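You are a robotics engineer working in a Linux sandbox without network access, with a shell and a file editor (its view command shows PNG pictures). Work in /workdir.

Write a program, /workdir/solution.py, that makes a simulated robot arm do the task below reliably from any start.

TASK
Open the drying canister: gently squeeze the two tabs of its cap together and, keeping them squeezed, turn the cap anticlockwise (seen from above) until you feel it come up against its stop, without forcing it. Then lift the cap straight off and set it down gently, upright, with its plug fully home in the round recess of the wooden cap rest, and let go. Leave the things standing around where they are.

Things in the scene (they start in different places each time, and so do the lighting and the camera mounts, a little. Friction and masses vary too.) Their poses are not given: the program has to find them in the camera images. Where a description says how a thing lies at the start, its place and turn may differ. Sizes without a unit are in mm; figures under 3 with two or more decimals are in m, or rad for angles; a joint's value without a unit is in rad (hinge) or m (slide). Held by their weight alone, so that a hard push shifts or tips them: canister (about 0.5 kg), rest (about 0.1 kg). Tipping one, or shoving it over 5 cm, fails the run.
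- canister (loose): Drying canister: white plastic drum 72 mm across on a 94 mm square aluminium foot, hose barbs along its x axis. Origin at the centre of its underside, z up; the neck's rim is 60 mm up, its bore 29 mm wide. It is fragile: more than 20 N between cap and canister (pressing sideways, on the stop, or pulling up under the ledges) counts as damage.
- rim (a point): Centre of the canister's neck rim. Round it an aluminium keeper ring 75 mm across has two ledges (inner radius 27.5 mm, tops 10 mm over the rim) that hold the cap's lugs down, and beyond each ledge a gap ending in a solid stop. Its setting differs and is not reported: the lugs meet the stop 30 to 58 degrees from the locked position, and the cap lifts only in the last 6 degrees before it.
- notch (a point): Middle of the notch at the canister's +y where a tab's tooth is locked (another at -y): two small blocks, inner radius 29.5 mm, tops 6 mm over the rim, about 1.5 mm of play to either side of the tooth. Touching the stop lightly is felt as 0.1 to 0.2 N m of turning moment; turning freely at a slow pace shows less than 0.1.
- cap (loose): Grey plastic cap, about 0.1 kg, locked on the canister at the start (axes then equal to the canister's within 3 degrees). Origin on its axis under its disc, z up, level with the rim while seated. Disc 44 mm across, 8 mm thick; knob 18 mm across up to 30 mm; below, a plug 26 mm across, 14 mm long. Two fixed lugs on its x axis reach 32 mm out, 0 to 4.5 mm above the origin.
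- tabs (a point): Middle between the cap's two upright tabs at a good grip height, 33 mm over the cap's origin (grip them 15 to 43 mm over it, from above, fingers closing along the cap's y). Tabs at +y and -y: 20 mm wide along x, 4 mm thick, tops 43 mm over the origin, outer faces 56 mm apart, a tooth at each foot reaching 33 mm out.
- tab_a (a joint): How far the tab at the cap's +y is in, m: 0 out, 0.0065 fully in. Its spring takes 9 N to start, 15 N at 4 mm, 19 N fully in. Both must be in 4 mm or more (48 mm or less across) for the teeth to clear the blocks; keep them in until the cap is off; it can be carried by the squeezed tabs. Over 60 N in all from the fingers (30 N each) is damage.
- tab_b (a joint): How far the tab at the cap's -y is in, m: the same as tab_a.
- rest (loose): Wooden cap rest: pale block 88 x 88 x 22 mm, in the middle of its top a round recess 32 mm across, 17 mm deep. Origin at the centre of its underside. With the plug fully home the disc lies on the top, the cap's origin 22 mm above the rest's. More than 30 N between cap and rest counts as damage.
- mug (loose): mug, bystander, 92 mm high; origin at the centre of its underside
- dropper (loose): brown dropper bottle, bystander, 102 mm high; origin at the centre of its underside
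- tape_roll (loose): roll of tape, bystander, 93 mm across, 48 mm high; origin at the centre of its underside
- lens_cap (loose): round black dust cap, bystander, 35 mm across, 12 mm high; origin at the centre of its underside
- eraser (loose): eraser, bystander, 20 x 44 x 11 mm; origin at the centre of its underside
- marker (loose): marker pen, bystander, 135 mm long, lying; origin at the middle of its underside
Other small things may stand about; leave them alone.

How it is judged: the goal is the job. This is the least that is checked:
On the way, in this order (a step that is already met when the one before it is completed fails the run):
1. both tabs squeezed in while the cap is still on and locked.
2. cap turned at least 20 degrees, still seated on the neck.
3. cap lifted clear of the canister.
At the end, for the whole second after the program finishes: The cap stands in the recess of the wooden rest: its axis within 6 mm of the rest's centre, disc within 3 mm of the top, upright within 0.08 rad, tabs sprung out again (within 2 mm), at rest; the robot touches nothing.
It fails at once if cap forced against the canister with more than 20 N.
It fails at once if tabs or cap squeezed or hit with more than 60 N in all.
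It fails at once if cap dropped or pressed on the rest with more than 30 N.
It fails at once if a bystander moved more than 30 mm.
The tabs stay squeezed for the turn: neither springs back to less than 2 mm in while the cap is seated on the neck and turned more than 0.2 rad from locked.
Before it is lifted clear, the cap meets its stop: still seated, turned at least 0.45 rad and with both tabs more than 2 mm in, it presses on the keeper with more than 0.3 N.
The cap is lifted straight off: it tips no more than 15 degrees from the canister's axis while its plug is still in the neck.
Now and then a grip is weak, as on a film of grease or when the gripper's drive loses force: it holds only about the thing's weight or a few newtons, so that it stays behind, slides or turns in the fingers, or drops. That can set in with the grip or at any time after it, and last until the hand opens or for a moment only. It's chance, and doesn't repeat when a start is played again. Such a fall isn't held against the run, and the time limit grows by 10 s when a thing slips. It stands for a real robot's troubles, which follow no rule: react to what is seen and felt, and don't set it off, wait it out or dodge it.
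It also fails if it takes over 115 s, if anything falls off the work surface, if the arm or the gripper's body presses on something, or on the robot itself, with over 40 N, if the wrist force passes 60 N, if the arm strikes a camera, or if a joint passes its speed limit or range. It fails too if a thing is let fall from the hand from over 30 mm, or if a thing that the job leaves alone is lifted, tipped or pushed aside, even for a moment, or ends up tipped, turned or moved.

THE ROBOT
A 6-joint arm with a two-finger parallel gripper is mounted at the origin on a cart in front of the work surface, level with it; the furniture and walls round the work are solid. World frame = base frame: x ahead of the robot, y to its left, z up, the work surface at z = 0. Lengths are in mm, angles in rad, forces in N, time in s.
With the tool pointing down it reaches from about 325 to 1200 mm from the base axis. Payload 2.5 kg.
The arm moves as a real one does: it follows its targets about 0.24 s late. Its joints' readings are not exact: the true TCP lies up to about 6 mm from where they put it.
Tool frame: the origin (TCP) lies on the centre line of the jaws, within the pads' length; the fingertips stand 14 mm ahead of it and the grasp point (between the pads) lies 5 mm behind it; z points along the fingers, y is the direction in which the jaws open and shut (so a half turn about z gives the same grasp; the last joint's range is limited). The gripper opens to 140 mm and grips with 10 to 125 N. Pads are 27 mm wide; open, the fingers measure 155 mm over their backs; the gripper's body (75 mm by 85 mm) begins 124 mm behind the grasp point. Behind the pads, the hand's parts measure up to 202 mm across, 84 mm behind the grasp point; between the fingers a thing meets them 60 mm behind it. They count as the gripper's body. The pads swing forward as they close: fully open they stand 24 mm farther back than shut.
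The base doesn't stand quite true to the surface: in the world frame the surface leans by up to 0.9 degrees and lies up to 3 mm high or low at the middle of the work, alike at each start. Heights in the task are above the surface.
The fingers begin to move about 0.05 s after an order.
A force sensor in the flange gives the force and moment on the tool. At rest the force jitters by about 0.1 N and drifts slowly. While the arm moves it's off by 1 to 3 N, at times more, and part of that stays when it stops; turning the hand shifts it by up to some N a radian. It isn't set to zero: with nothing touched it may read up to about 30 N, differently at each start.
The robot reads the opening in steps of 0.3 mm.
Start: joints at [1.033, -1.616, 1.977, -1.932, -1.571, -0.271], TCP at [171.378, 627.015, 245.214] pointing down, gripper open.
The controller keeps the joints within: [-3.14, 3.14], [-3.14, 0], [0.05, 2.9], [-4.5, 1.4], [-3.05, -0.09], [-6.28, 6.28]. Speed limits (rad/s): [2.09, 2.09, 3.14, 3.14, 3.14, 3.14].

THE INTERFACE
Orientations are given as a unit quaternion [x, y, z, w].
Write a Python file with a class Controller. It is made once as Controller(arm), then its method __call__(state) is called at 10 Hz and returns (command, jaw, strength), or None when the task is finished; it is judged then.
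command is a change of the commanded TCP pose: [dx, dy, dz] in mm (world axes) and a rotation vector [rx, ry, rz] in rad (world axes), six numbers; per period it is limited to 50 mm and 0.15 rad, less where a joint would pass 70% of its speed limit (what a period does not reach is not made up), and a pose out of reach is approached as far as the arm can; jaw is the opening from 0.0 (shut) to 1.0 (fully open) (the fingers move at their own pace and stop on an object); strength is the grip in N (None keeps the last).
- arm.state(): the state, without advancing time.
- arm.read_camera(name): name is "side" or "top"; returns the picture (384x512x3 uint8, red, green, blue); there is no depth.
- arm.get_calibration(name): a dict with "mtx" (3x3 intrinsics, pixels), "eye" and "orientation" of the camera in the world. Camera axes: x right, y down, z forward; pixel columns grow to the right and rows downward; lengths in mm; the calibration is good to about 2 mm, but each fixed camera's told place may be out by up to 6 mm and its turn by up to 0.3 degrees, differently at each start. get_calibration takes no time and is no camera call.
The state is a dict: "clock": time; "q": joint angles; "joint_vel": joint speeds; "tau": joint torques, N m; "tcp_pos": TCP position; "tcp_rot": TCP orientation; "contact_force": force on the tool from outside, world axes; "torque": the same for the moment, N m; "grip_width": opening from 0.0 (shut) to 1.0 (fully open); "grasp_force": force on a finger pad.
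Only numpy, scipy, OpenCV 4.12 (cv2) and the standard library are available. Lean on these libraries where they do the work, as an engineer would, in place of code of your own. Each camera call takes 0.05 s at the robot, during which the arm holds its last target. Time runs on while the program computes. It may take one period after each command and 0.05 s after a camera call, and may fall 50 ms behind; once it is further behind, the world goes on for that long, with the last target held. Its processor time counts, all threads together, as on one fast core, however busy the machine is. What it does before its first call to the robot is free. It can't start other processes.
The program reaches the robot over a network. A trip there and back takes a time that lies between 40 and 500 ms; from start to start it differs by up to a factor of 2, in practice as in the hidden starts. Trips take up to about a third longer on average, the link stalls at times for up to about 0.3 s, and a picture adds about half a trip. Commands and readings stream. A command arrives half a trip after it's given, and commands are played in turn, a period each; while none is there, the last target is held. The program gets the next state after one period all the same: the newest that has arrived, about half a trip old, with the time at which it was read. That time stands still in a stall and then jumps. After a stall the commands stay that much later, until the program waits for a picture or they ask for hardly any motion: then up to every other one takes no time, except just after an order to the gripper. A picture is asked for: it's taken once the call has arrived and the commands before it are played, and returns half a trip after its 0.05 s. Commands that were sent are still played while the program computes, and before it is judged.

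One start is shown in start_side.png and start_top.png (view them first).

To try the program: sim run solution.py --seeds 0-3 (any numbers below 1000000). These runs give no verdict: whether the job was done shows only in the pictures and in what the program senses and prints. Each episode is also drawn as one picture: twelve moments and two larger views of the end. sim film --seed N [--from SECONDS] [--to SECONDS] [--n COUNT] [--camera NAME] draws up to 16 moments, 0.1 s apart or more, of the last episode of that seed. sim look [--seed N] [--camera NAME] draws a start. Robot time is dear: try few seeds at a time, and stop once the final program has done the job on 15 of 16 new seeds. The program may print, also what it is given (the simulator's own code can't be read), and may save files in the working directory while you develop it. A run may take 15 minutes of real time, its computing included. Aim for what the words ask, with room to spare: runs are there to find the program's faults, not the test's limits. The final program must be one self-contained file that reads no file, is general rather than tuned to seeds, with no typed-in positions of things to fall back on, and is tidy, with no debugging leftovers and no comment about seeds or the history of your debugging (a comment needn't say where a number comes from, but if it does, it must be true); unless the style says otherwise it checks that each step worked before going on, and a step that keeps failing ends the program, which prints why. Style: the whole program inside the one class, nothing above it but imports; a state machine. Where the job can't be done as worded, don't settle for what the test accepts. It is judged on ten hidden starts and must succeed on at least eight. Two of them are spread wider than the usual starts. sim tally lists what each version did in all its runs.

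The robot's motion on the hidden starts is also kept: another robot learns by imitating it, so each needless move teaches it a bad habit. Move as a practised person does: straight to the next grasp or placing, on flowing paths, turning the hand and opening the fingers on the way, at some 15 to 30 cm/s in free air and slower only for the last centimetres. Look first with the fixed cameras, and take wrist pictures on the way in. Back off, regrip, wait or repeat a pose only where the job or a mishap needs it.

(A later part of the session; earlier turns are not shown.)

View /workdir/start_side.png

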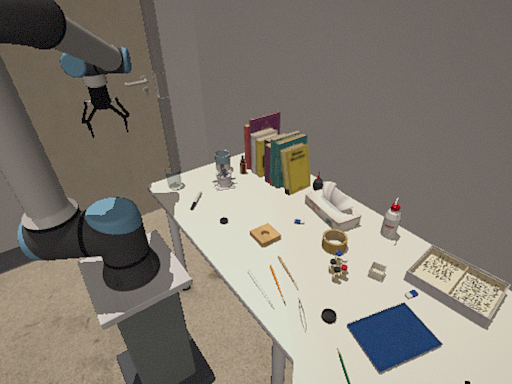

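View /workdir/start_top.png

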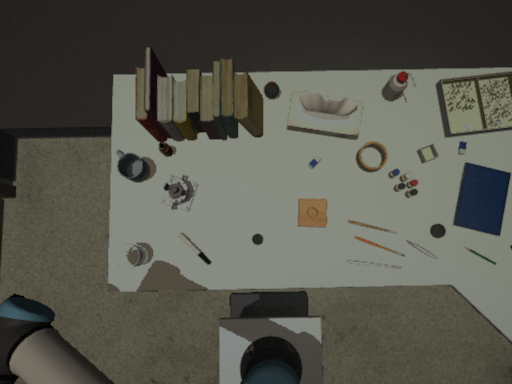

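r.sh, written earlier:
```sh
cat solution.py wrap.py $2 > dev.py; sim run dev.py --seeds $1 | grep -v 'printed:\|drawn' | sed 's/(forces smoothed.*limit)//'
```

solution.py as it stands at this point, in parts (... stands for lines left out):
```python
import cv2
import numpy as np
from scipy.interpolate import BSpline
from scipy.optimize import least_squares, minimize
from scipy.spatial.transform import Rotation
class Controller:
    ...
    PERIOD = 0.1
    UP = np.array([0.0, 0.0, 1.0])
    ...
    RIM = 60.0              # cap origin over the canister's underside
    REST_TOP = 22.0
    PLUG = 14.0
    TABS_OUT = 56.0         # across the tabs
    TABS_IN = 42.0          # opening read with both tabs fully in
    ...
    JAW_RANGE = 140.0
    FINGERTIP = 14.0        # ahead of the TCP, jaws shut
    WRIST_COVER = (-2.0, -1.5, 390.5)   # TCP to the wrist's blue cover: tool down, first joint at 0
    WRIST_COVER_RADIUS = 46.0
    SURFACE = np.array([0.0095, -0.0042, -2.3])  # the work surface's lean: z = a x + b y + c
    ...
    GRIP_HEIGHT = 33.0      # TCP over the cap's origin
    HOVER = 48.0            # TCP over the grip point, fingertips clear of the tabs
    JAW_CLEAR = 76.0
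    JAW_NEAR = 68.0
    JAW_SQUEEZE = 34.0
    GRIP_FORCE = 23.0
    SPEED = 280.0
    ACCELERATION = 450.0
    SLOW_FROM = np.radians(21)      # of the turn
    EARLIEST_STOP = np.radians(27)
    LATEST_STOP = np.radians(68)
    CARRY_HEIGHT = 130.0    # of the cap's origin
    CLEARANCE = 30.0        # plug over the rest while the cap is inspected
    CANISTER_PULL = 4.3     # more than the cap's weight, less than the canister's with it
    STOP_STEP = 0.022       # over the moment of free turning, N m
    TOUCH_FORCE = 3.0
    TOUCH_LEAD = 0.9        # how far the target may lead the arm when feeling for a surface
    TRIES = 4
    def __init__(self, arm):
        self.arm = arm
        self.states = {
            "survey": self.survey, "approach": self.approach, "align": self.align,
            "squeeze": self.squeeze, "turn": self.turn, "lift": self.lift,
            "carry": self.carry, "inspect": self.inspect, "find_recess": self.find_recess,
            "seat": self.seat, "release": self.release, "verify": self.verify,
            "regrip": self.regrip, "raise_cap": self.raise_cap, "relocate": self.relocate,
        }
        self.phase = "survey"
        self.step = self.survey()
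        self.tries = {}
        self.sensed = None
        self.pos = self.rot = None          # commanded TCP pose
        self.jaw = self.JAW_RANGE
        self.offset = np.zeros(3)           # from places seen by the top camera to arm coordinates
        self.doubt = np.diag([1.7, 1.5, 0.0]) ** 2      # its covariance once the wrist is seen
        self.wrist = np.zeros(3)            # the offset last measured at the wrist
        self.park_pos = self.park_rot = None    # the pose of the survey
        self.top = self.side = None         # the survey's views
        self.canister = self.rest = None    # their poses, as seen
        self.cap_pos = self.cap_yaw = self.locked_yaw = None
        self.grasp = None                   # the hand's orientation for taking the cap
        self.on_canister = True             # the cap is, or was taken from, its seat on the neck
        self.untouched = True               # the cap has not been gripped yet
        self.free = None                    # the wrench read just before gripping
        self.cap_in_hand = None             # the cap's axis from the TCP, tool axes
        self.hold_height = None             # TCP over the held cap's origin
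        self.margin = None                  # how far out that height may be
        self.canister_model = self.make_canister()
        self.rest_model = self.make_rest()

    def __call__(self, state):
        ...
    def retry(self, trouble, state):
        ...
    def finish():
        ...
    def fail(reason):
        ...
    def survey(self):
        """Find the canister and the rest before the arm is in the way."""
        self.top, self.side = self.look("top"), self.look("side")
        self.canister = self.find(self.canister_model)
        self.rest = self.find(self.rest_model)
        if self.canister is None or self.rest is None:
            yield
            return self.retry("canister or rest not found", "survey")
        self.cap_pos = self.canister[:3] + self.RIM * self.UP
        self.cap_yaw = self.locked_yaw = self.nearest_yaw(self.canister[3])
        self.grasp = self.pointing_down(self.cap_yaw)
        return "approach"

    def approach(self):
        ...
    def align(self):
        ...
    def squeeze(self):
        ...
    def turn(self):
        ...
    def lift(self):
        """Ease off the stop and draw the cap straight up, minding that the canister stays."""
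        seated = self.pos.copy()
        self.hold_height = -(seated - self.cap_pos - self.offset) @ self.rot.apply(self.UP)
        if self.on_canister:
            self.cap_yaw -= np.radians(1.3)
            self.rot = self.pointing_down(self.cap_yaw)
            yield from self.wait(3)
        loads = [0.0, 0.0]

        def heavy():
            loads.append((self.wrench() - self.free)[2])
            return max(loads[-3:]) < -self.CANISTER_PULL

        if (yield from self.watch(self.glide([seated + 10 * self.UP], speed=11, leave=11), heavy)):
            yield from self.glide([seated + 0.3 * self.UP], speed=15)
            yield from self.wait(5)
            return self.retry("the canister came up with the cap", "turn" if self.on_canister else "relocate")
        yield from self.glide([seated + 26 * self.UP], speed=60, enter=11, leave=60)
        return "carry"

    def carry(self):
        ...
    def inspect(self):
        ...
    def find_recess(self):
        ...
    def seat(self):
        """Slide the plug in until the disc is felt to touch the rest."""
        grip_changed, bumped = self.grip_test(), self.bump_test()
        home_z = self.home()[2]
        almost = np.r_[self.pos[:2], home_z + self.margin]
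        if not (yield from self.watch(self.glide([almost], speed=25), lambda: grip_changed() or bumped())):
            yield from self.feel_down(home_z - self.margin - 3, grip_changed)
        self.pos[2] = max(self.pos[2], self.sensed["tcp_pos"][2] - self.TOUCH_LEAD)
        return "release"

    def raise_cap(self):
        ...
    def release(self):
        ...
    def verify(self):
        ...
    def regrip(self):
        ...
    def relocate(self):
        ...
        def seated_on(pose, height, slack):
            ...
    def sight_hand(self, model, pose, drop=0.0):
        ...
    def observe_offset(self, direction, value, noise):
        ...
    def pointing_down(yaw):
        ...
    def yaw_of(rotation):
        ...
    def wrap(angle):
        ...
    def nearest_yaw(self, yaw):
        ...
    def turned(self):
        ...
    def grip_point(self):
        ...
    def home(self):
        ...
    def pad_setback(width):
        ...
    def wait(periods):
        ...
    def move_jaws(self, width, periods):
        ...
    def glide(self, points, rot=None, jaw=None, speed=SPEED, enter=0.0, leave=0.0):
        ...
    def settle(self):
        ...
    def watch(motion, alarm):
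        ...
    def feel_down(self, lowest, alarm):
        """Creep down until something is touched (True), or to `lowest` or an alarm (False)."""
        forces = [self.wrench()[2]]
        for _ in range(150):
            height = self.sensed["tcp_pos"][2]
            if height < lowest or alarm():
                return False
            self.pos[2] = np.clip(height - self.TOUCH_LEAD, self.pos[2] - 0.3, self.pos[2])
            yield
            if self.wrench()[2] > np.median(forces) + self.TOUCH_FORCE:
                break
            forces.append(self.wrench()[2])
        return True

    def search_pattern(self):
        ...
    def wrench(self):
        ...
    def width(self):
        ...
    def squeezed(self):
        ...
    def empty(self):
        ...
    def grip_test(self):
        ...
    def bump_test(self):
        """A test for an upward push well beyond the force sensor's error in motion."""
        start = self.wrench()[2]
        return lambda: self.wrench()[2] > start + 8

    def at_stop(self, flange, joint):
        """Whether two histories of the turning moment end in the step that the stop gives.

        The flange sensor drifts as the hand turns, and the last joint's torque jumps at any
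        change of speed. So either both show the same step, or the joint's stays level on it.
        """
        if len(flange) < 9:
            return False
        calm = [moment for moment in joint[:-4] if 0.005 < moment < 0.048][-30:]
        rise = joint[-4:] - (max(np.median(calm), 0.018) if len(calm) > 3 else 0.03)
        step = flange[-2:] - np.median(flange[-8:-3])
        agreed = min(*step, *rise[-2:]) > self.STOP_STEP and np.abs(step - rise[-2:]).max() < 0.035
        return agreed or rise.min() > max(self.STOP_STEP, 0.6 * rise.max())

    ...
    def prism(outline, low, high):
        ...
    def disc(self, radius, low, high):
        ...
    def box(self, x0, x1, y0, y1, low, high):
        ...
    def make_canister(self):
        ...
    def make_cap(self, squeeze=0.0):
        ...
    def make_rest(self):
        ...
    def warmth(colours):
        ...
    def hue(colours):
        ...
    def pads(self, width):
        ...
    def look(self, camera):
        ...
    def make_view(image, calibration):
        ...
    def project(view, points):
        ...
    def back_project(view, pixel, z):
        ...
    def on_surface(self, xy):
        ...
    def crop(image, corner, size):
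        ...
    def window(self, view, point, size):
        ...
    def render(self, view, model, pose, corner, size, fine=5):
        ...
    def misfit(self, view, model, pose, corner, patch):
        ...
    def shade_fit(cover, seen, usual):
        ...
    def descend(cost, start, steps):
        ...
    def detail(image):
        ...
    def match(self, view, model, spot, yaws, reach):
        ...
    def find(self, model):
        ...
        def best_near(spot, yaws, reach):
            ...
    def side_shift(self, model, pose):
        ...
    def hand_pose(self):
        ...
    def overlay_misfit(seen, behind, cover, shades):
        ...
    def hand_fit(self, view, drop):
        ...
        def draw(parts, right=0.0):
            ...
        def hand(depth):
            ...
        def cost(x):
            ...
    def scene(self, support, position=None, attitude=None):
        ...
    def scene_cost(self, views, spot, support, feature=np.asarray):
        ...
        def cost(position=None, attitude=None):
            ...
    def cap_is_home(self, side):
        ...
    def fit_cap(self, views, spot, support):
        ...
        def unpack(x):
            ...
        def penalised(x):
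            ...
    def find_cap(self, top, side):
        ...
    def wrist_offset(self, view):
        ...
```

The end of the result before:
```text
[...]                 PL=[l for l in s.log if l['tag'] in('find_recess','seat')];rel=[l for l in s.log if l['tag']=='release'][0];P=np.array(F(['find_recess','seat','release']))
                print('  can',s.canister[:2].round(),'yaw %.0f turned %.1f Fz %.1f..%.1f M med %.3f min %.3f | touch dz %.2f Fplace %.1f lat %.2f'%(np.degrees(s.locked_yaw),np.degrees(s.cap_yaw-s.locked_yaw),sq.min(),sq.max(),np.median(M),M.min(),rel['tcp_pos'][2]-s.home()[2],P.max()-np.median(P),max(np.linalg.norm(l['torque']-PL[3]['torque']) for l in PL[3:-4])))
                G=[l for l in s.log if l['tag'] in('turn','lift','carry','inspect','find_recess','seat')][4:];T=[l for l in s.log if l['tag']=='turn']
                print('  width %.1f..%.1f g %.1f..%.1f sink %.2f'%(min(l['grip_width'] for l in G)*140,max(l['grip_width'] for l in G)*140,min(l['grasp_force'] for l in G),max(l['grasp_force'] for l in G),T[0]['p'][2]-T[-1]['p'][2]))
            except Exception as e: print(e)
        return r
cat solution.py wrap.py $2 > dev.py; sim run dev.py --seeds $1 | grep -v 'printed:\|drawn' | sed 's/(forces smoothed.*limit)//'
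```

```bash
cd /workdir && cat > q12.py <<'E'
import pickle,glob,numpy as np,cv2,time
from solution import Controller
np.set_printoptions(suppress=True,precision=0,linewidth=200)
class A:
    def __init__(s,P):s.P=P
    def state(s):return s.P[-1]['st']
for f in sorted(glob.glob('data/e_*')):
    d=pickle.load(open(f,'rb'))
    if 'view' not in d['pics'][0] or d['canister'] is None or 'cap_in_hand' not in d:continue
    if not any(l['tag']=='lift' for l in d['log']):continue
    V=lambda p:dict(p['view'],image=p['view']['image'].astype(np.float32),shift=np.zeros(2))
    c=Controller(None);c.top,c.side=V(d['pics'][0]),V(d['pics'][1])
    hh=[l for l in d['log'] if l['tag']=='lift'][0]['p'][2]-60-d['canister'][2]
    P=[p for p in d['pics'] if p['tag']=='inspect'][:2]
    if len(P)<2: continue
    c.rest=c.find(c.rest_model)
    c.arm=A(P);c.look=lambda n:V([p for p in P if p['cam']==n][0]);c.settle=lambda:iter(())
    ds=Controller.descend;out={}
    def de(cost,start,steps):
        r=ds(cost,start,steps)
        if list(steps)==[0.4,2.0]:
            out['c']=np.array([min(cost([x,hh+s]) for x in np.arange(-1.5,1.6,.5)) for s in range(-3,22,3)]);out['r']=r
        return r
    c.descend=de
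    list(c.sight_hand(c.rest_model,c.rest,hh))
    if out:print(f[-10:],'%5.1f'%(out['r'][1]-hh),'%4.0f'%out['c'][1],out['c']-out['c'][1],'w %.0f'%(P[-1]['st']['grip_width']*140), 'nsq',sum(l['tag']=='squeeze' for l in d['log']))
E
OMP_NUM_THREADS=1 python3 q12.py
```

```text
267573.pkl  -0.9   93 [ 1.  0.  7. 21. 36. 51. 64. 75. 86.] w 41 nsq 24
270688.pkl   2.5   59 [ 8.  0.  0.  9. 17. 24. 29. 34. 39.] w 41 nsq 25
273195.pkl   0.8  121 [ 3.  0.  1.  3.  5.  7.  9. 11. 12.] w 41 nsq 25
273679.pkl  -2.2  119 [-0.  0.  5. 15. 28. 41. 52. 60. 68.] w 41 nsq 24
309408.pkl  -0.5   69 [ 2.  0.  8. 19. 30. 41. 49. 57. 65.] w 41 nsq 24
313315.pkl   2.9   88 [ 9.  0. -4. -0.  6. 12. 17. 20. 23.] w 41 nsq 25
319183.pkl   0.0   52 [ 6.  0.  6. 16. 23. 28. 32. 34. 37.] w 41 nsq 24
533748.pkl   2.5   87 [10.  0. -2.  3.  9. 15. 20. 23. 27.] w 41 nsq 25
712303.pkl   3.3   81 [14.  0. -5. -3.  3.  7. 13. 17. 20.] w 41 nsq 25
716293.pkl   0.7   55 [ 5.  0.  3. 11. 23. 33. 43. 53. 62.] w 41 nsq 25
719466.pkl   1.0   93 [ 6.  0. -0.  5. 14. 23. 30. 35. 38.] w 41 nsq 25
769065.pkl   0.5   81 [ 5.  0.  2.  9. 16. 21. 25. 30. 35.] w 41 nsq 25
781620.pkl   0.3   53 [ 1.  0.  2.  4.  6.  9. 12. 14. 17.] w 41 nsq 25
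790126.pkl   1.3  107 [ 8.  0.  1.  7. 15. 20. 24. 28. 33.] w 41 nsq 27
794975.pkl   0.1   33 [3. 0. 0. 1. 3. 5. 6. 8. 9.] w 41 nsq 25
820083.pkl   3.3  100 [17.  0. -9. -3.  3. 13. 21. 29. 37.] w 41 nsq 25
828201.pkl  -1.2   74 [ 2.  0.  8. 20. 33. 44. 53. 62. 71.] w 41 nsq 25
847313.pkl   1.6   67 [ 9.  0. -0.  2.  6. 10. 13. 17. 23.] w 41 nsq 25
857648.pkl   2.6   90 [10.  0. -4. -1.  3.  6.  9. 12. 16.] w 41 nsq 25
222865.pkl   3.6  118 [ 3.  0.  1.  1.  7. 14. 24. 35. 44.] w 34 nsq 25
619358.pkl  -0.6   52 [ 0.  0.  4. 11. 20. 28. 35. 41. 46.] w 41 nsq 45
621880.pkl  12.5  219 [ 28.   0. -28. -55. -78. -91. -87. -77. -67.] w 40 nsq 25
649873.pkl  -0.2   80 [ 4.  0.  2.  8. 16. 22. 29. 34. 40.] w 41 nsq 50
664551.pkl  -4.3  106 [-4.  0. 12. 22. 31. 39. 45. 49. 54.] w 41 nsq 25
664851.pkl  27.4   60 [16.  0. -8. -8. -7. -7. -6. -8. -9.] w 40 nsq 25
686854.pkl   4.9   95 [ 14.   0. -13. -13.  -6.  -0.   6.  10.  14.] w 41 nsq 50
711319.pkl  -0.1   75 [ 3.  0.  7. 18. 27. 33. 38. 42. 45.] w 41 nsq 50
050150.pkl  -0.1  117 [ 2.  0.  7. 17. 28. 38. 47. 56. 63.] w 41 nsq 25
052770.pkl   0.2   47 [ 3.  0.  3.  9. 16. 23. 30. 35. 41.] w 41 nsq 45
060861.pkl   3.6   49 [13.  0. -7. -7. -5. -2.  1.  3.  4.] w 41 nsq 26
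098355.pkl  -0.9  211 [ 0.  0.  2.  4.  6.  9. 11. 14. 18.] w 57 nsq 25
116484.pkl   4.1   50 [11.  0. -4. -4. -2. -0.  1.  1.  0.] w 41 nsq 174
172877.pkl   0.5   61 [ 8.  0.  4. 12. 18. 21. 23. 23. 22.] w 41 nsq 173
377951.pkl   1.2   73 [10.  0.  4. 14. 24. 33. 39. 46. 50.] w 41 nsq 25
377992.pkl   1.9   94 [ 9.  0. -0.  6. 15. 27. 38. 47. 56.] w 41 nsq 25
384513.pkl   0.8   68 [ 5.  0.  3. 10. 17. 23. 28. 31. 33.] w 41 nsq 25
386183.pkl   8.4  115 [ 17.   0. -10. -14. -14. -13. -13. -13. -13.] w 41 nsq 25
425976.pkl   2.3   94 [13.  0. -2.  3. 11. 20. 30. 39. 47.] w 41 nsq 25
426234.pkl  -0.2  121 [ 5.  0. 10. 24. 36. 49. 60. 73. 82.] w 41 nsq 25
434426.pkl   1.7  147 [11.  0. -1.  6. 15. 21. 28. 32. 34.] w 41 nsq 25
438579.pkl   2.3  188 [ 6.  0. -2.  1.  5. 10. 14. 18. 21.] w 41 nsq 25
474225.pkl  -0.7   87 [ 2.  0.  7. 17. 25. 36. 44. 52. 58.] w 41 nsq 25
474776.pkl   4.1  120 [19.  0. -9. -8.  2. 10. 17. 24. 30.] w 41 nsq 25
474926.pkl   1.9  141 [ 5.  0.  2. 14. 24. 35. 41. 48. 54.] w 41 nsq 25
481357.pkl   1.7  210 [10.  0. -0.  7. 13. 19. 23. 27. 31.] w 41 nsq 25
```

```bash
cd /workdir && python3 - <<'E'
s=open('solution.py').read()
def rep(a,b):
    global s
    assert s.count(a)==1,a
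    s=s.replace(a,b)
rep('''        self.hold_height = None             # TCP over the held cap's origin
''','''        self.taken_height = None            # TCP over the cap's origin when it was taken
        self.hold_height = None             # the same as last seen
''')
rep('''        self.hold_height = -(seated - self.cap_pos - self.offset) @ self.rot.apply(self.UP)
''','''        self.taken_height = -(seated - self.cap_pos - self.offset) @ self.rot.apply(self.UP)
        self.hold_height = self.taken_height
''')
rep('''        if not (yield from self.watch(self.glide([almost], speed=25), lambda: grip_changed() or bumped())):
            yield from self.feel_down(home_z - self.margin - 3, grip_changed)
''','''        unsure = max(0.0, self.hold_height - self.taken_height)     # a slide that was seen may be none
        if not (yield from self.watch(self.glide([almost], speed=25), lambda: grip_changed() or bumped())):
            yield from self.feel_down(home_z - unsure - self.margin - 3, grip_changed)
''')
rep("for _ in range(150):","for _ in range(300):")
rep('''        The flange sensor drifts as the hand turns, and the last joint's torque jumps at any
        change of speed. So either both show the same step, or the joint's stays level on it.
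''','''        The flange sensor drifts as the hand turns, and the last joint's torque jumps at any
        change of speed. So either both show the same step while the turn runs smoothly,
        or the joint's stays level on it.
''')
rep('''        return agreed or rise.min()''','''        smooth = joint[-6:].min() > -0.01
        return (agreed and smooth) or rise.min()''')
open('solution.py','w').write(s)
E
cat > q13.py <<'E'
import pickle,glob,numpy as np
from solution import Controller
np.set_printoptions(suppress=True,precision=3,linewidth=200)
c=Controller(None)
for f in sorted(glob.glob('data/e_*')):
    d=pickle.load(open(f,'rb'))
    if not d.get('locked_yaw'):continue
    L=d['log'];i=[k for k,l in enumerate(L) if l['tag']=='turn']
    if not i:continue
    j=i[0]
    while j<len(L) and L[j]['tag']=='turn':j+=1
    T=L[i[0]+1:j+4];R=[];ck=None;hit=None;n=0
    for k,l in enumerate(T):
        if l['clock']==ck:continue
        ck=l['clock'];R.append((-l['torque'][2],-l['tau'][5]))
        if c.wrap(l['a']-d['locked_yaw'])>c.EARLIEST_STOP and c.at_stop(*np.transpose(R)):hit=k;break
    if hit!=j-i[0]-1: print(f[-10:],hit,j-i[0]-1,np.array(R)[-10:,1])
E
python3 q13.py
```

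```text
018850.pkl 46 83 [0.013 0.008 0.015 0.019 0.013 0.011 0.017 0.029 0.054 0.046]
018895.pkl 66 83 [0.014 0.008 0.018 0.009 0.012 0.011 0.006 0.02  0.052 0.055]
026189.pkl 41 42 [0.021 0.023 0.021 0.016 0.015 0.015 0.024 0.017 0.052 0.081]
309408.pkl 28 27 [-0.28  -0.152 -0.056 -0.012  0.011  0.015  0.042  0.097  0.084  0.094]
319183.pkl None 33 [ 0.019  0.019  0.019 -0.187 -0.053  0.175  0.156  0.115  0.095  0.088]
619358.pkl None 20 [ 0.018  0.019  0.02  -0.39  -0.262 -0.135 -0.086 -0.042 -0.025 -0.012]
052770.pkl None 23 [-0.276 -0.148 -0.066 -0.016  0.013  0.012 -0.036 -0.002 -0.008 -1.221]
474776.pkl None 29 [-0.001  0.013  0.017  0.021 -0.214  0.07   0.083  0.058  0.038  0.032]
```

```bash
cd /workdir && sh r.sh 101; sh r.sh 109; sed -n 668,706p solution.py; awk 'length>120' solution.py; python3 -m pyflakes solution.py 2>&1 | head
```

```text
seed 101: ran (37.48 s, 1.53 s of it while the program computed)
  peaks : {'wrist_N': 7.82, 'joint_speed': 0.25}
    inspect: the cap hangs 6 mm lower in the fingers than expected
    The cap stands in its rest.
    data/e_1799225719612.pkl approach 0.0 | align 4.8 | ([ 5.5 -3.4] miss 0.9) | squeeze 5.4 | ([ 5.9 -2.3] miss -1.3) | turn 8.8 | lift 14.2 | carry 15.9 | inspect 17.8 | (slid 5.8) | ([ 1.7 -3.8] miss -0.2) | find_recess 18.4 | seat 26.5 | release 34.0 | verify 35.2 | done 35.7
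      can [615. 213.] yaw 2 turned 45.1 Fz 0.0..5.9 M med -0.477 min -0.580 | touch dz -6.70 Fplace 8.1 lat 0.06
      width 40.9..41.3 g 22.4..22.9 sink -0.23
1 run
seed 109: ran (30.02 s, 1.77 s of it while the program computed)
  peaks : {'wrist_N': 8.7, 'joint_speed': 0.31}
    The cap stands in its rest.
    data/e_1799225764795.pkl approach 0.0 | align 4.7 | ([7.4 6. ] miss -0.8) | squeeze 5.2 | ([8.1 7.6] miss -2.1) | turn 8.6 | lift 14.4 | carry 16.1 | inspect 18.2 | (slid 2.6) | ([3.  3.7] miss -0.3) | find_recess 18.7 | seat 23.5 | release 26.4 | verify 27.6 | done 28.1
      can [451. 296.] yaw -13 turned 47.5 Fz -1.5..4.9 M med -0.062 min -0.141 | touch dz -0.87 Fplace 10.5 lat 0.05
      width 40.9..41.3 g 22.4..22.9 sink -0.07
1 run
                          options={"initial_simplex": np.vstack([np.zeros(count), np.eye(count)]),
                                   "xatol": 0.05, "fatol": 1})
        return start + result.x * steps

    @staticmethod
    def detail(image):
        """Brightness and warmth of colour, less their slow changes."""
        image = (image @ [[1 / 3, 1.5], [1 / 3, 0], [1 / 3, -1.5]]).astype(np.float32)
        return image - cv2.GaussianBlur(image, (0, 0), 4)

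    def match(self, view, model, spot, yaws, reach):
        """Best (score, yaw, pixel shift) of the model within `reach` pixels of a spot."""
        size = 40
        corner, patch = self.window(view, spot + model["middle"] * self.UP, size + 2 * reach)
        patch, hits = self.detail(patch), []
        for yaw in yaws:
            cover = self.render(view, model, np.r_[spot, yaw], corner + reach, size, fine=3)
            for shades in [model[key] for key in ("shades", "lit") if key in model]:
                scores = cv2.matchTemplate(patch, self.detail(cover @ shades), cv2.TM_CCOEFF_NORMED)
                _, score, _, at = cv2.minMaxLoc(scores)
                hits.append((score, yaw, np.array(at, float) - reach))
        return max(hits, key=lambda hit: hit[0])

    def find(self, model):
        """Pose of a thing on the table: search the top picture, confirm in the side one."""
        middle = model["middle"] * self.UP

        def best_near(spot, yaws, reach):
            score, yaw, shift = self.match(self.top, model, spot, yaws, reach)
            pixel = self.project(self.top, spot + middle) + shift
            return score, self.on_surface(self.back_project(self.top, pixel, spot[2] + middle[2])), yaw

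        yaws = np.arange(0, model["symmetry"], np.pi / 15)
        hits = [best_near(self.on_surface([x, y]), yaws, 32) for x in (380, 560, 740) for y in range(-450, 451, 180)]
        hits.sort(key=lambda hit: -hit[0])
        hits = [best_near(spot, yaw + np.array([-0.1, 0, 0.1]), 3) for _, spot, yaw in hits[:6]]
        hits = [(score + 0.5 * self.match(self.side, model, spot, [yaw], 5)[0], spot, yaw)
                for score, spot, yaw in hits]
        score, spot, yaw = max(hits, key=lambda hit: hit[0])
```

```bash
cd /workdir && grep -n "dbg\|os\.\|seed" solution.py; sim run solution.py --seeds 200-215
```

```text
96:            self.park_pos, self.park_rot = self.pos.copy(), self.rot
97:        last_pos, last_rot = self.pos.copy(), self.rot
213:        seated = self.pos.copy()
seed 200: ran (28.39 s, 1.47 s of it while the program computed)
  peaks (forces smoothed over 0.04 s; joint_speed as a share of its limit): {'wrist_N': 7.59, 'joint_speed': 0.24}
  printed:
    The cap stands in its rest.
seed 201: ran (28.32 s, 1.52 s of it while the program computed)
  peaks (forces smoothed over 0.04 s; joint_speed as a share of its limit): {'wrist_N': 9.74, 'joint_speed': 0.24}
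  printed:
    The cap stands in its rest.
seed 202: ran (27.66 s, 1.63 s of it while the program computed)
  peaks (forces smoothed over 0.04 s; joint_speed as a share of its limit): {'wrist_N': 8.54, 'joint_speed': 0.31}
  printed:
    The cap stands in its rest.
seed 203: ran (40.19 s, 1.34 s of it while the program computed)
  peaks (forces smoothed over 0.04 s; joint_speed as a share of its limit): {'wrist_N': 9.32, 'joint_speed': 0.27}
  printed:
    inspect: the cap hangs 6 mm lower in the fingers than expected
    The cap stands in its rest.
seed 204: ran (26.52 s, 1.57 s of it while the program computed)
  peaks (forces smoothed over 0.04 s; joint_speed as a share of its limit): {'wrist_N': 8.25, 'joint_speed': 0.23}
  printed:
    The cap stands in its rest.
seed 205: ran (27.58 s, 1.47 s of it while the program computed)
  peaks (forces smoothed over 0.04 s; joint_speed as a share of its limit): {'wrist_N': 7.73, 'joint_speed': 0.28}
  printed:
    The cap stands in its rest.
seed 206: ran (28.57 s, 1.57 s of it while the program computed)
  peaks (forces smoothed over 0.04 s; joint_speed as a share of its limit): {'wrist_N': 6.97, 'joint_speed': 0.28}
  printed:
    The cap stands in its rest.
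seed 207: ran (28.5 s, 1.53 s of it while the program computed)
  peaks (forces smoothed over 0.04 s; joint_speed as a share of its limit): {'wrist_N': 7.44, 'joint_speed': 0.27}
  printed:
    The cap stands in its rest.
seed 208: ran (26.37 s, 1.5 s of it while the program computed)
  peaks (forces smoothed over 0.04 s; joint_speed as a share of its limit): {'wrist_N': 8.41, 'joint_speed': 0.27}
  printed:
    The cap stands in its rest.
seed 209: ran (25.79 s, 1.38 s of it while the program computed)
  peaks (forces smoothed over 0.04 s; joint_speed as a share of its limit): {'wrist_N': 9.38, 'joint_speed': 0.26}
  printed:
    The cap stands in its rest.
seed 210: ran (43.91 s, 1.6 s of it while the program computed)
  peaks (forces smoothed over 0.04 s; joint_speed as a share of its limit): {'wrist_N': 8.01, 'joint_speed': 0.26}
  printed:
    inspect: the cap hangs 20 mm lower in the fingers than expected
    The cap stands in its rest.
seed 211: ran (28.0 s, 1.41 s of it while the program computed)
  peaks (forces smoothed over 0.04 s; joint_speed as a share of its limit): {'wrist_N': 7.7, 'joint_speed': 0.27}
  printed:
    The cap stands in its rest.
seed 212: ran (29.22 s, 1.64 s of it while the program computed)
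  peaks (forces smoothed over 0.04 s; joint_speed as a share of its limit): {'wrist_N': 7.64, 'joint_speed': 0.27}
  printed:
    The cap stands in its rest.
seed 213: ran (26.2 s, 1.62 s of it while the program computed)
  peaks (forces smoothed over 0.04 s; joint_speed as a share of its limit): {'wrist_N': 7.38, 'joint_speed': 0.25}
  printed:
    The cap stands in its rest.
seed 214: ran (37.63 s, 1.38 s of it while the program computed)
  peaks (forces smoothed over 0.04 s; joint_speed as a share of its limit): {'wrist_N': 7.23, 'joint_speed': 0.28}
  printed:
    inspect: the cap hangs 5 mm lower in the fingers than expected
    The cap stands in its rest.
seed 215: ran (27.56 s, 1.32 s of it while the program computed)
  peaks (forces smoothed over 0.04 s; joint_speed as a share of its limit): {'wrist_N': 7.63, 'joint_speed': 0.25}
  printed:
    The cap stands in its rest.
seed 200 drawn, picture: /workdir/pics/film_97_200.png
seed 201 drawn, picture: /workdir/pics/film_97_201.png
seed 202 drawn, picture: /workdir/pics/film_97_202.png
seed 203 drawn, picture: /workdir/pics/film_97_203.png
seed 204 drawn, picture: /workdir/pics/film_97_204.png
seed 205 drawn, picture: /workdir/pics/film_97_205.png
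seed 206 drawn, picture: /workdir/pics/film_97_206.png
seed 207 drawn, picture: /workdir/pics/film_97_207.png
seed 208 drawn, picture: /workdir/pics/film_97_208.png
seed 209 drawn, picture: /workdir/pics/film_97_209.png
seed 210 drawn, picture: /workdir/pics/film_97_210.png
seed 211 drawn, picture: /workdir/pics/film_97_211.png
seed 212 drawn, picture: /workdir/pics/film_97_212.png
seed 213 drawn, picture: /workdir/pics/film_97_213.png
seed 214 drawn, picture: /workdir/pics/film_97_214.png
seed 215 drawn, picture: /workdir/pics/film_97_215.png
16 run
```

View /workdir/pics/film_97_210.png

```bash
cd /workdir && python3 -c "
import cv2;print(cv2.imread('pics/film_97_210.png').shape)"; sim tally | tail -15
```

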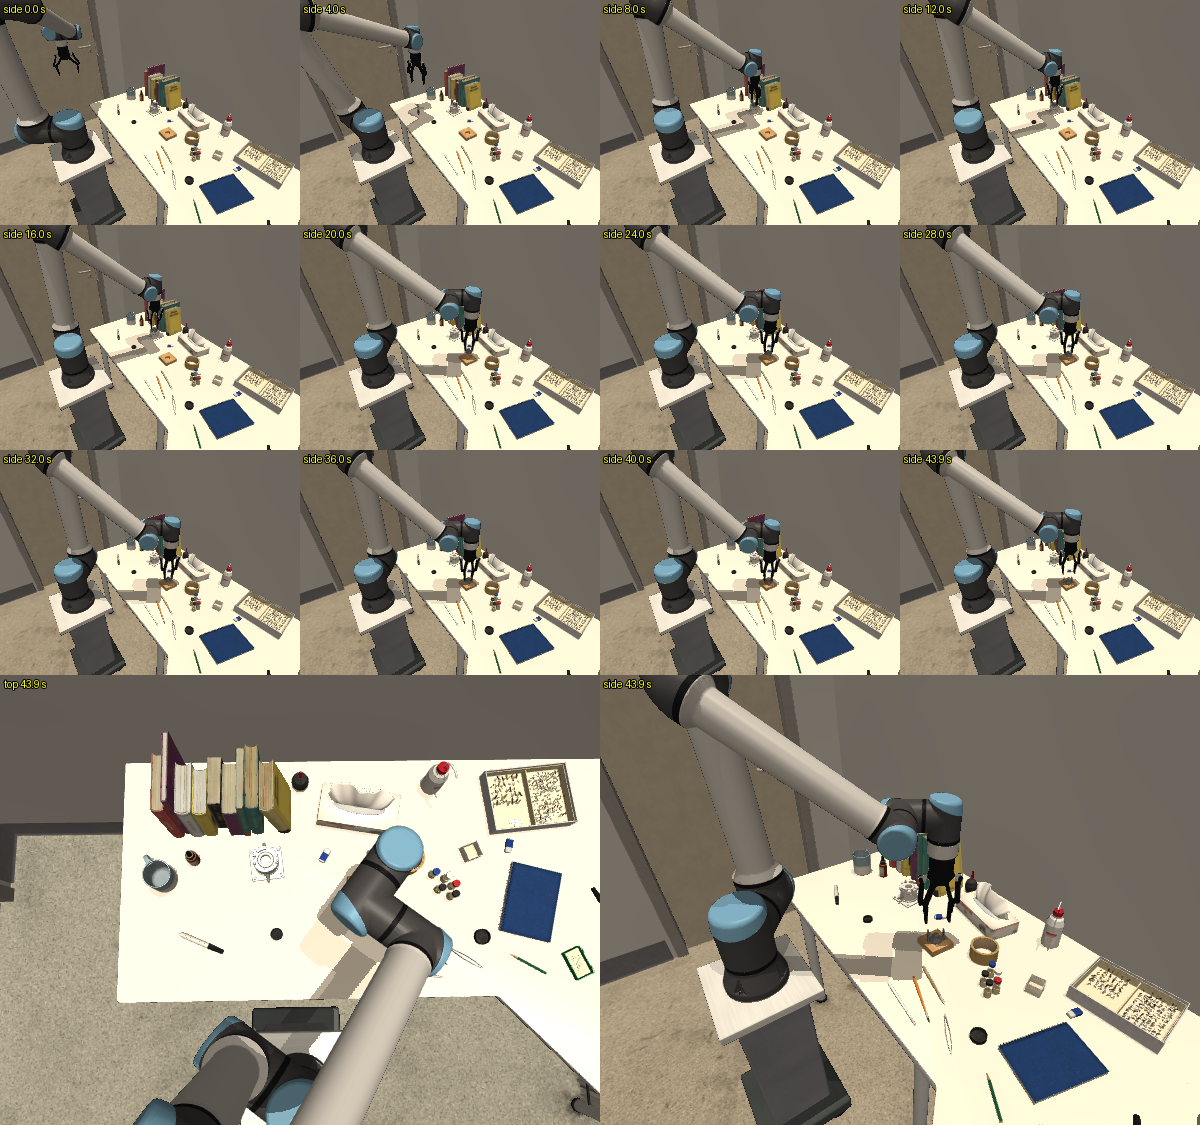

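```text
(1125, 1200, 3)
versions 1-2: 13 runs
version 3, ex2.py: 2 runs, on seeds 0-1; peak wrist force 60 N, highest fall 0 mm, largest shift of a thing to be left alone 0 mm
version 4, ex2.py: 6 runs, on seeds 1,4,7-8,11-12; peak wrist force 29 N, highest fall 0 mm, largest shift of a thing to be left alone 0 mm
version 5, dev.py: 3 runs, on seeds 0-2; peak wrist force 14 N, highest fall 0 mm, largest shift of a thing to be left alone 0 mm
version 6, dev.py: 8 runs, on seeds 0,2,4-9; peak wrist force 63 N, highest fall 13 mm, largest shift of a thing to be left alone 0 mm
version 7, dev.py: 1 runs, on seeds 7; peak wrist force 15 N, highest fall 0 mm, largest shift of a thing to be left alone 0 mm
version 8, dev.py: 12 runs, on seeds 9-20; peak wrist force 25 N, highest fall 9 mm, largest shift of a thing to be left alone 0 mm
version 9, dev.py: 8 runs, on seeds 20-27; peak wrist force 6 N, highest fall 84 mm, largest shift of a thing to be left alone 7 mm
version 10, dev.py: 8 runs, on seeds 30-37; peak wrist force 60 N, highest fall 76 mm, largest shift of a thing to be left alone 0 mm
version 11, dev.py: 6 runs, on seeds 32-33,38-41; peak wrist force 10 N, highest fall 27 mm, largest shift of a thing to be left alone 0 mm
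version 12, dev.py: 12 runs, on seeds 100-111; peak wrist force 11 N, highest fall 4 mm, largest shift of a thing to be left alone 0 mm
version 13, dev.py: 2 runs, on seeds 101,109; peak wrist force 9 N, highest fall 0 mm, largest shift of a thing to be left alone 0 mm
version 14, solution.py as it stands: 16 runs, on seeds 200-215; peak wrist force 10 N, highest fall 0 mm, largest shift of a thing to be left alone 0 mm
```

```bash
cd /workdir && python3 - <<'E'
import cv2,numpy as np
T=[]
for s in range(200,216):
    im=cv2.imread(f'pics/film_97_{s}.png')[675:,600:]
    c=im[170:330,250:430]
    c=cv2.resize(c,None,fx=2.5,fy=2.5,interpolation=cv2.INTER_CUBIC)
    cv2.putText(c,str(s),(5,22),0,.8,(0,0,255),2);T.append(c)
cv2.imwrite('z.png',np.vstack([np.hstack(T[i:i+4]) for i in range(0,16,4)]))
E
```

View /workdir/z.png

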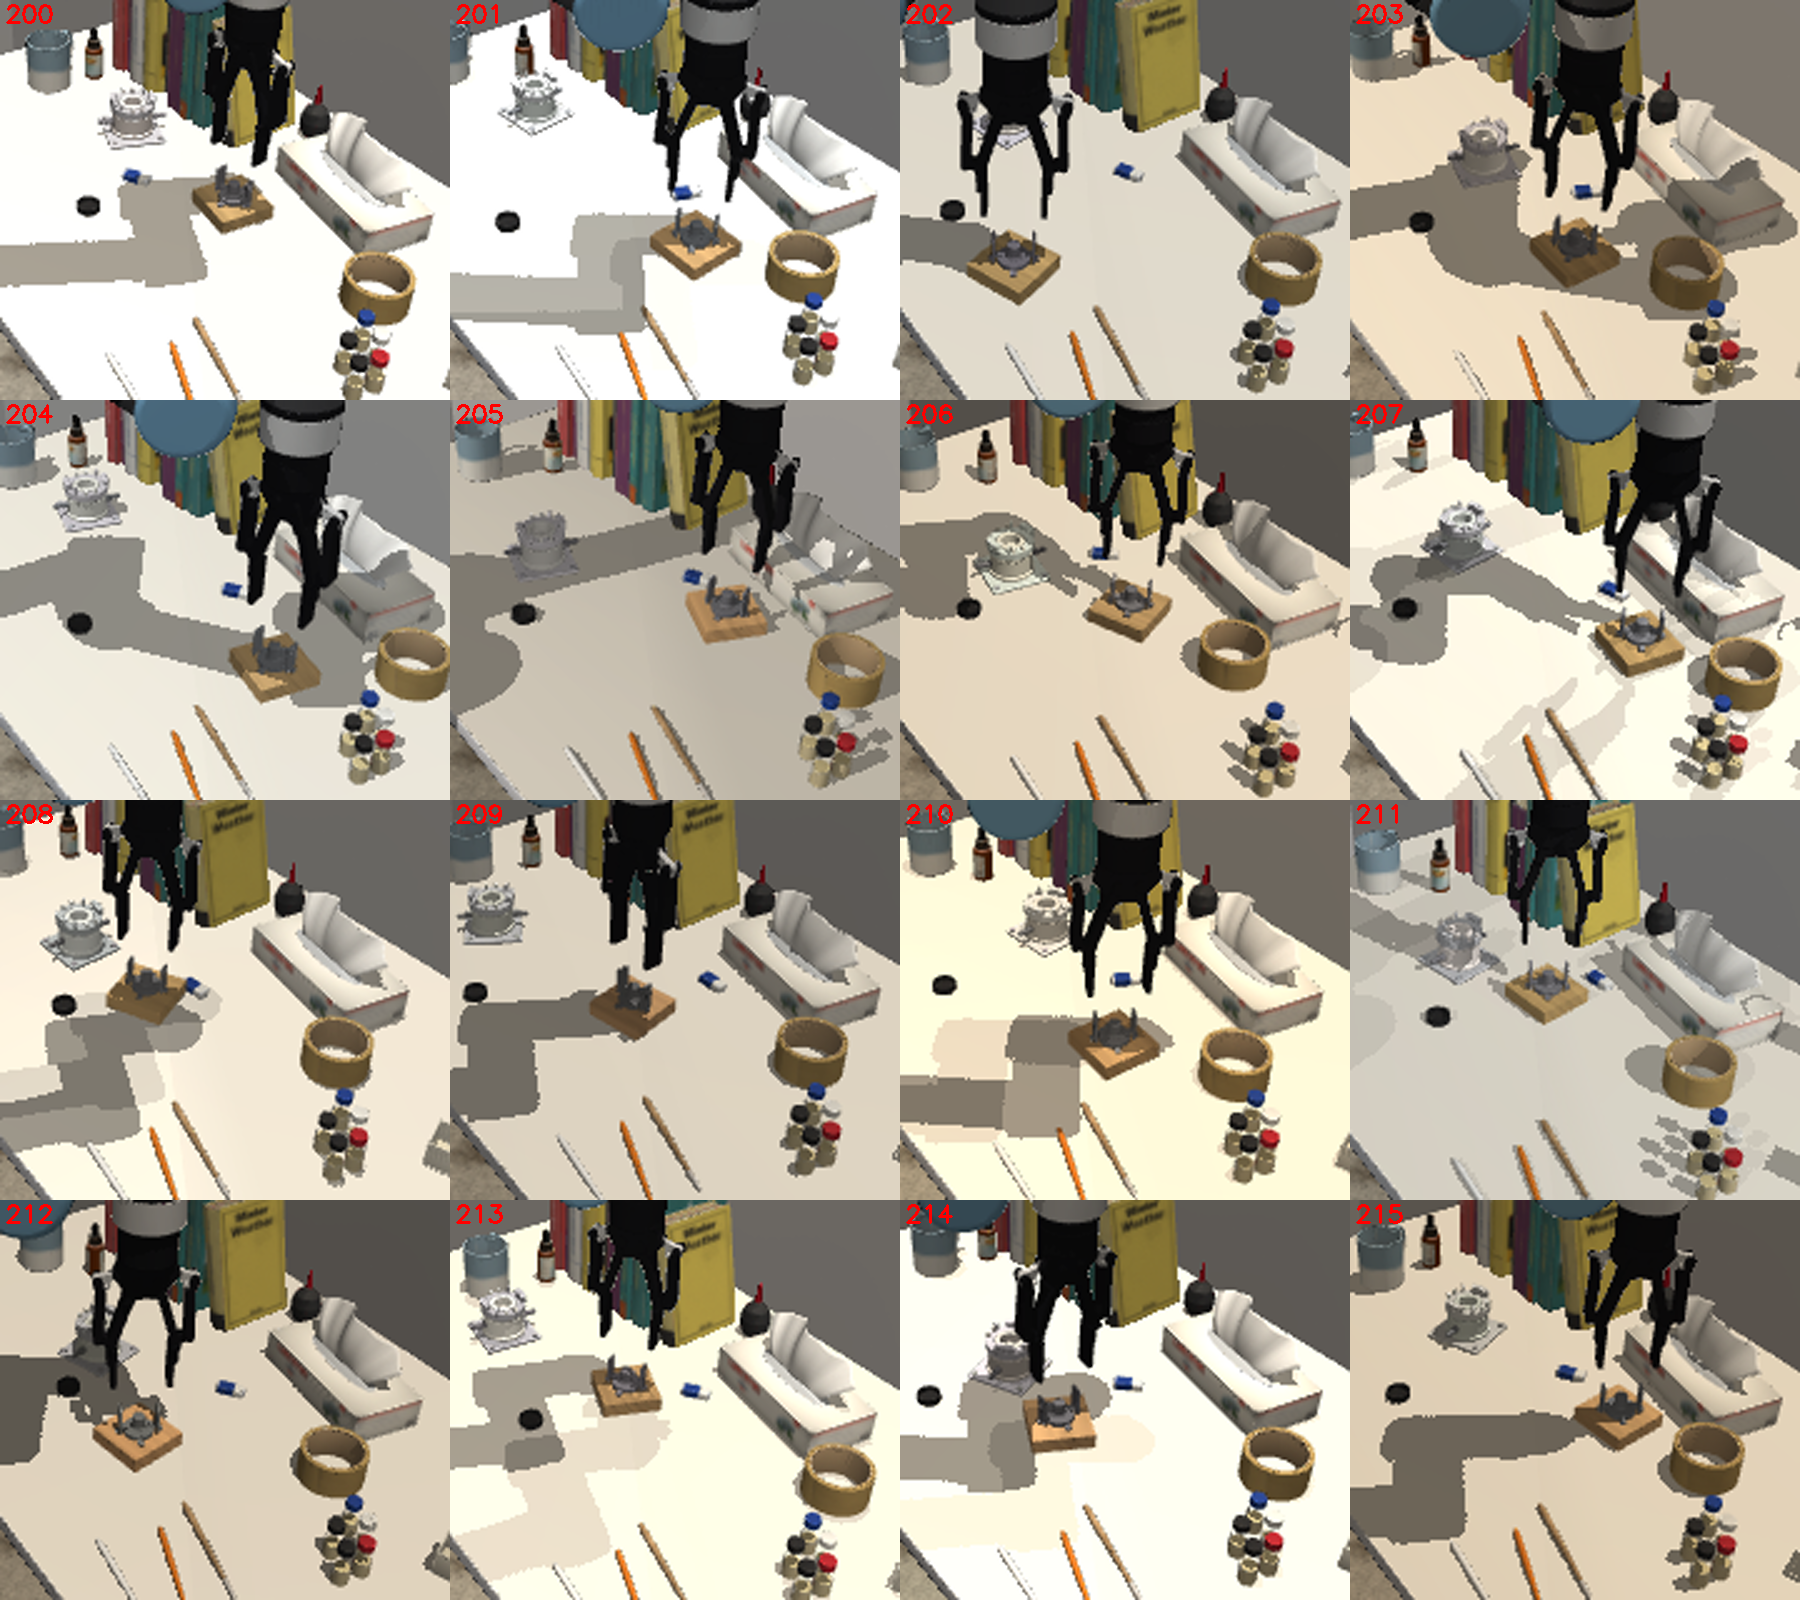

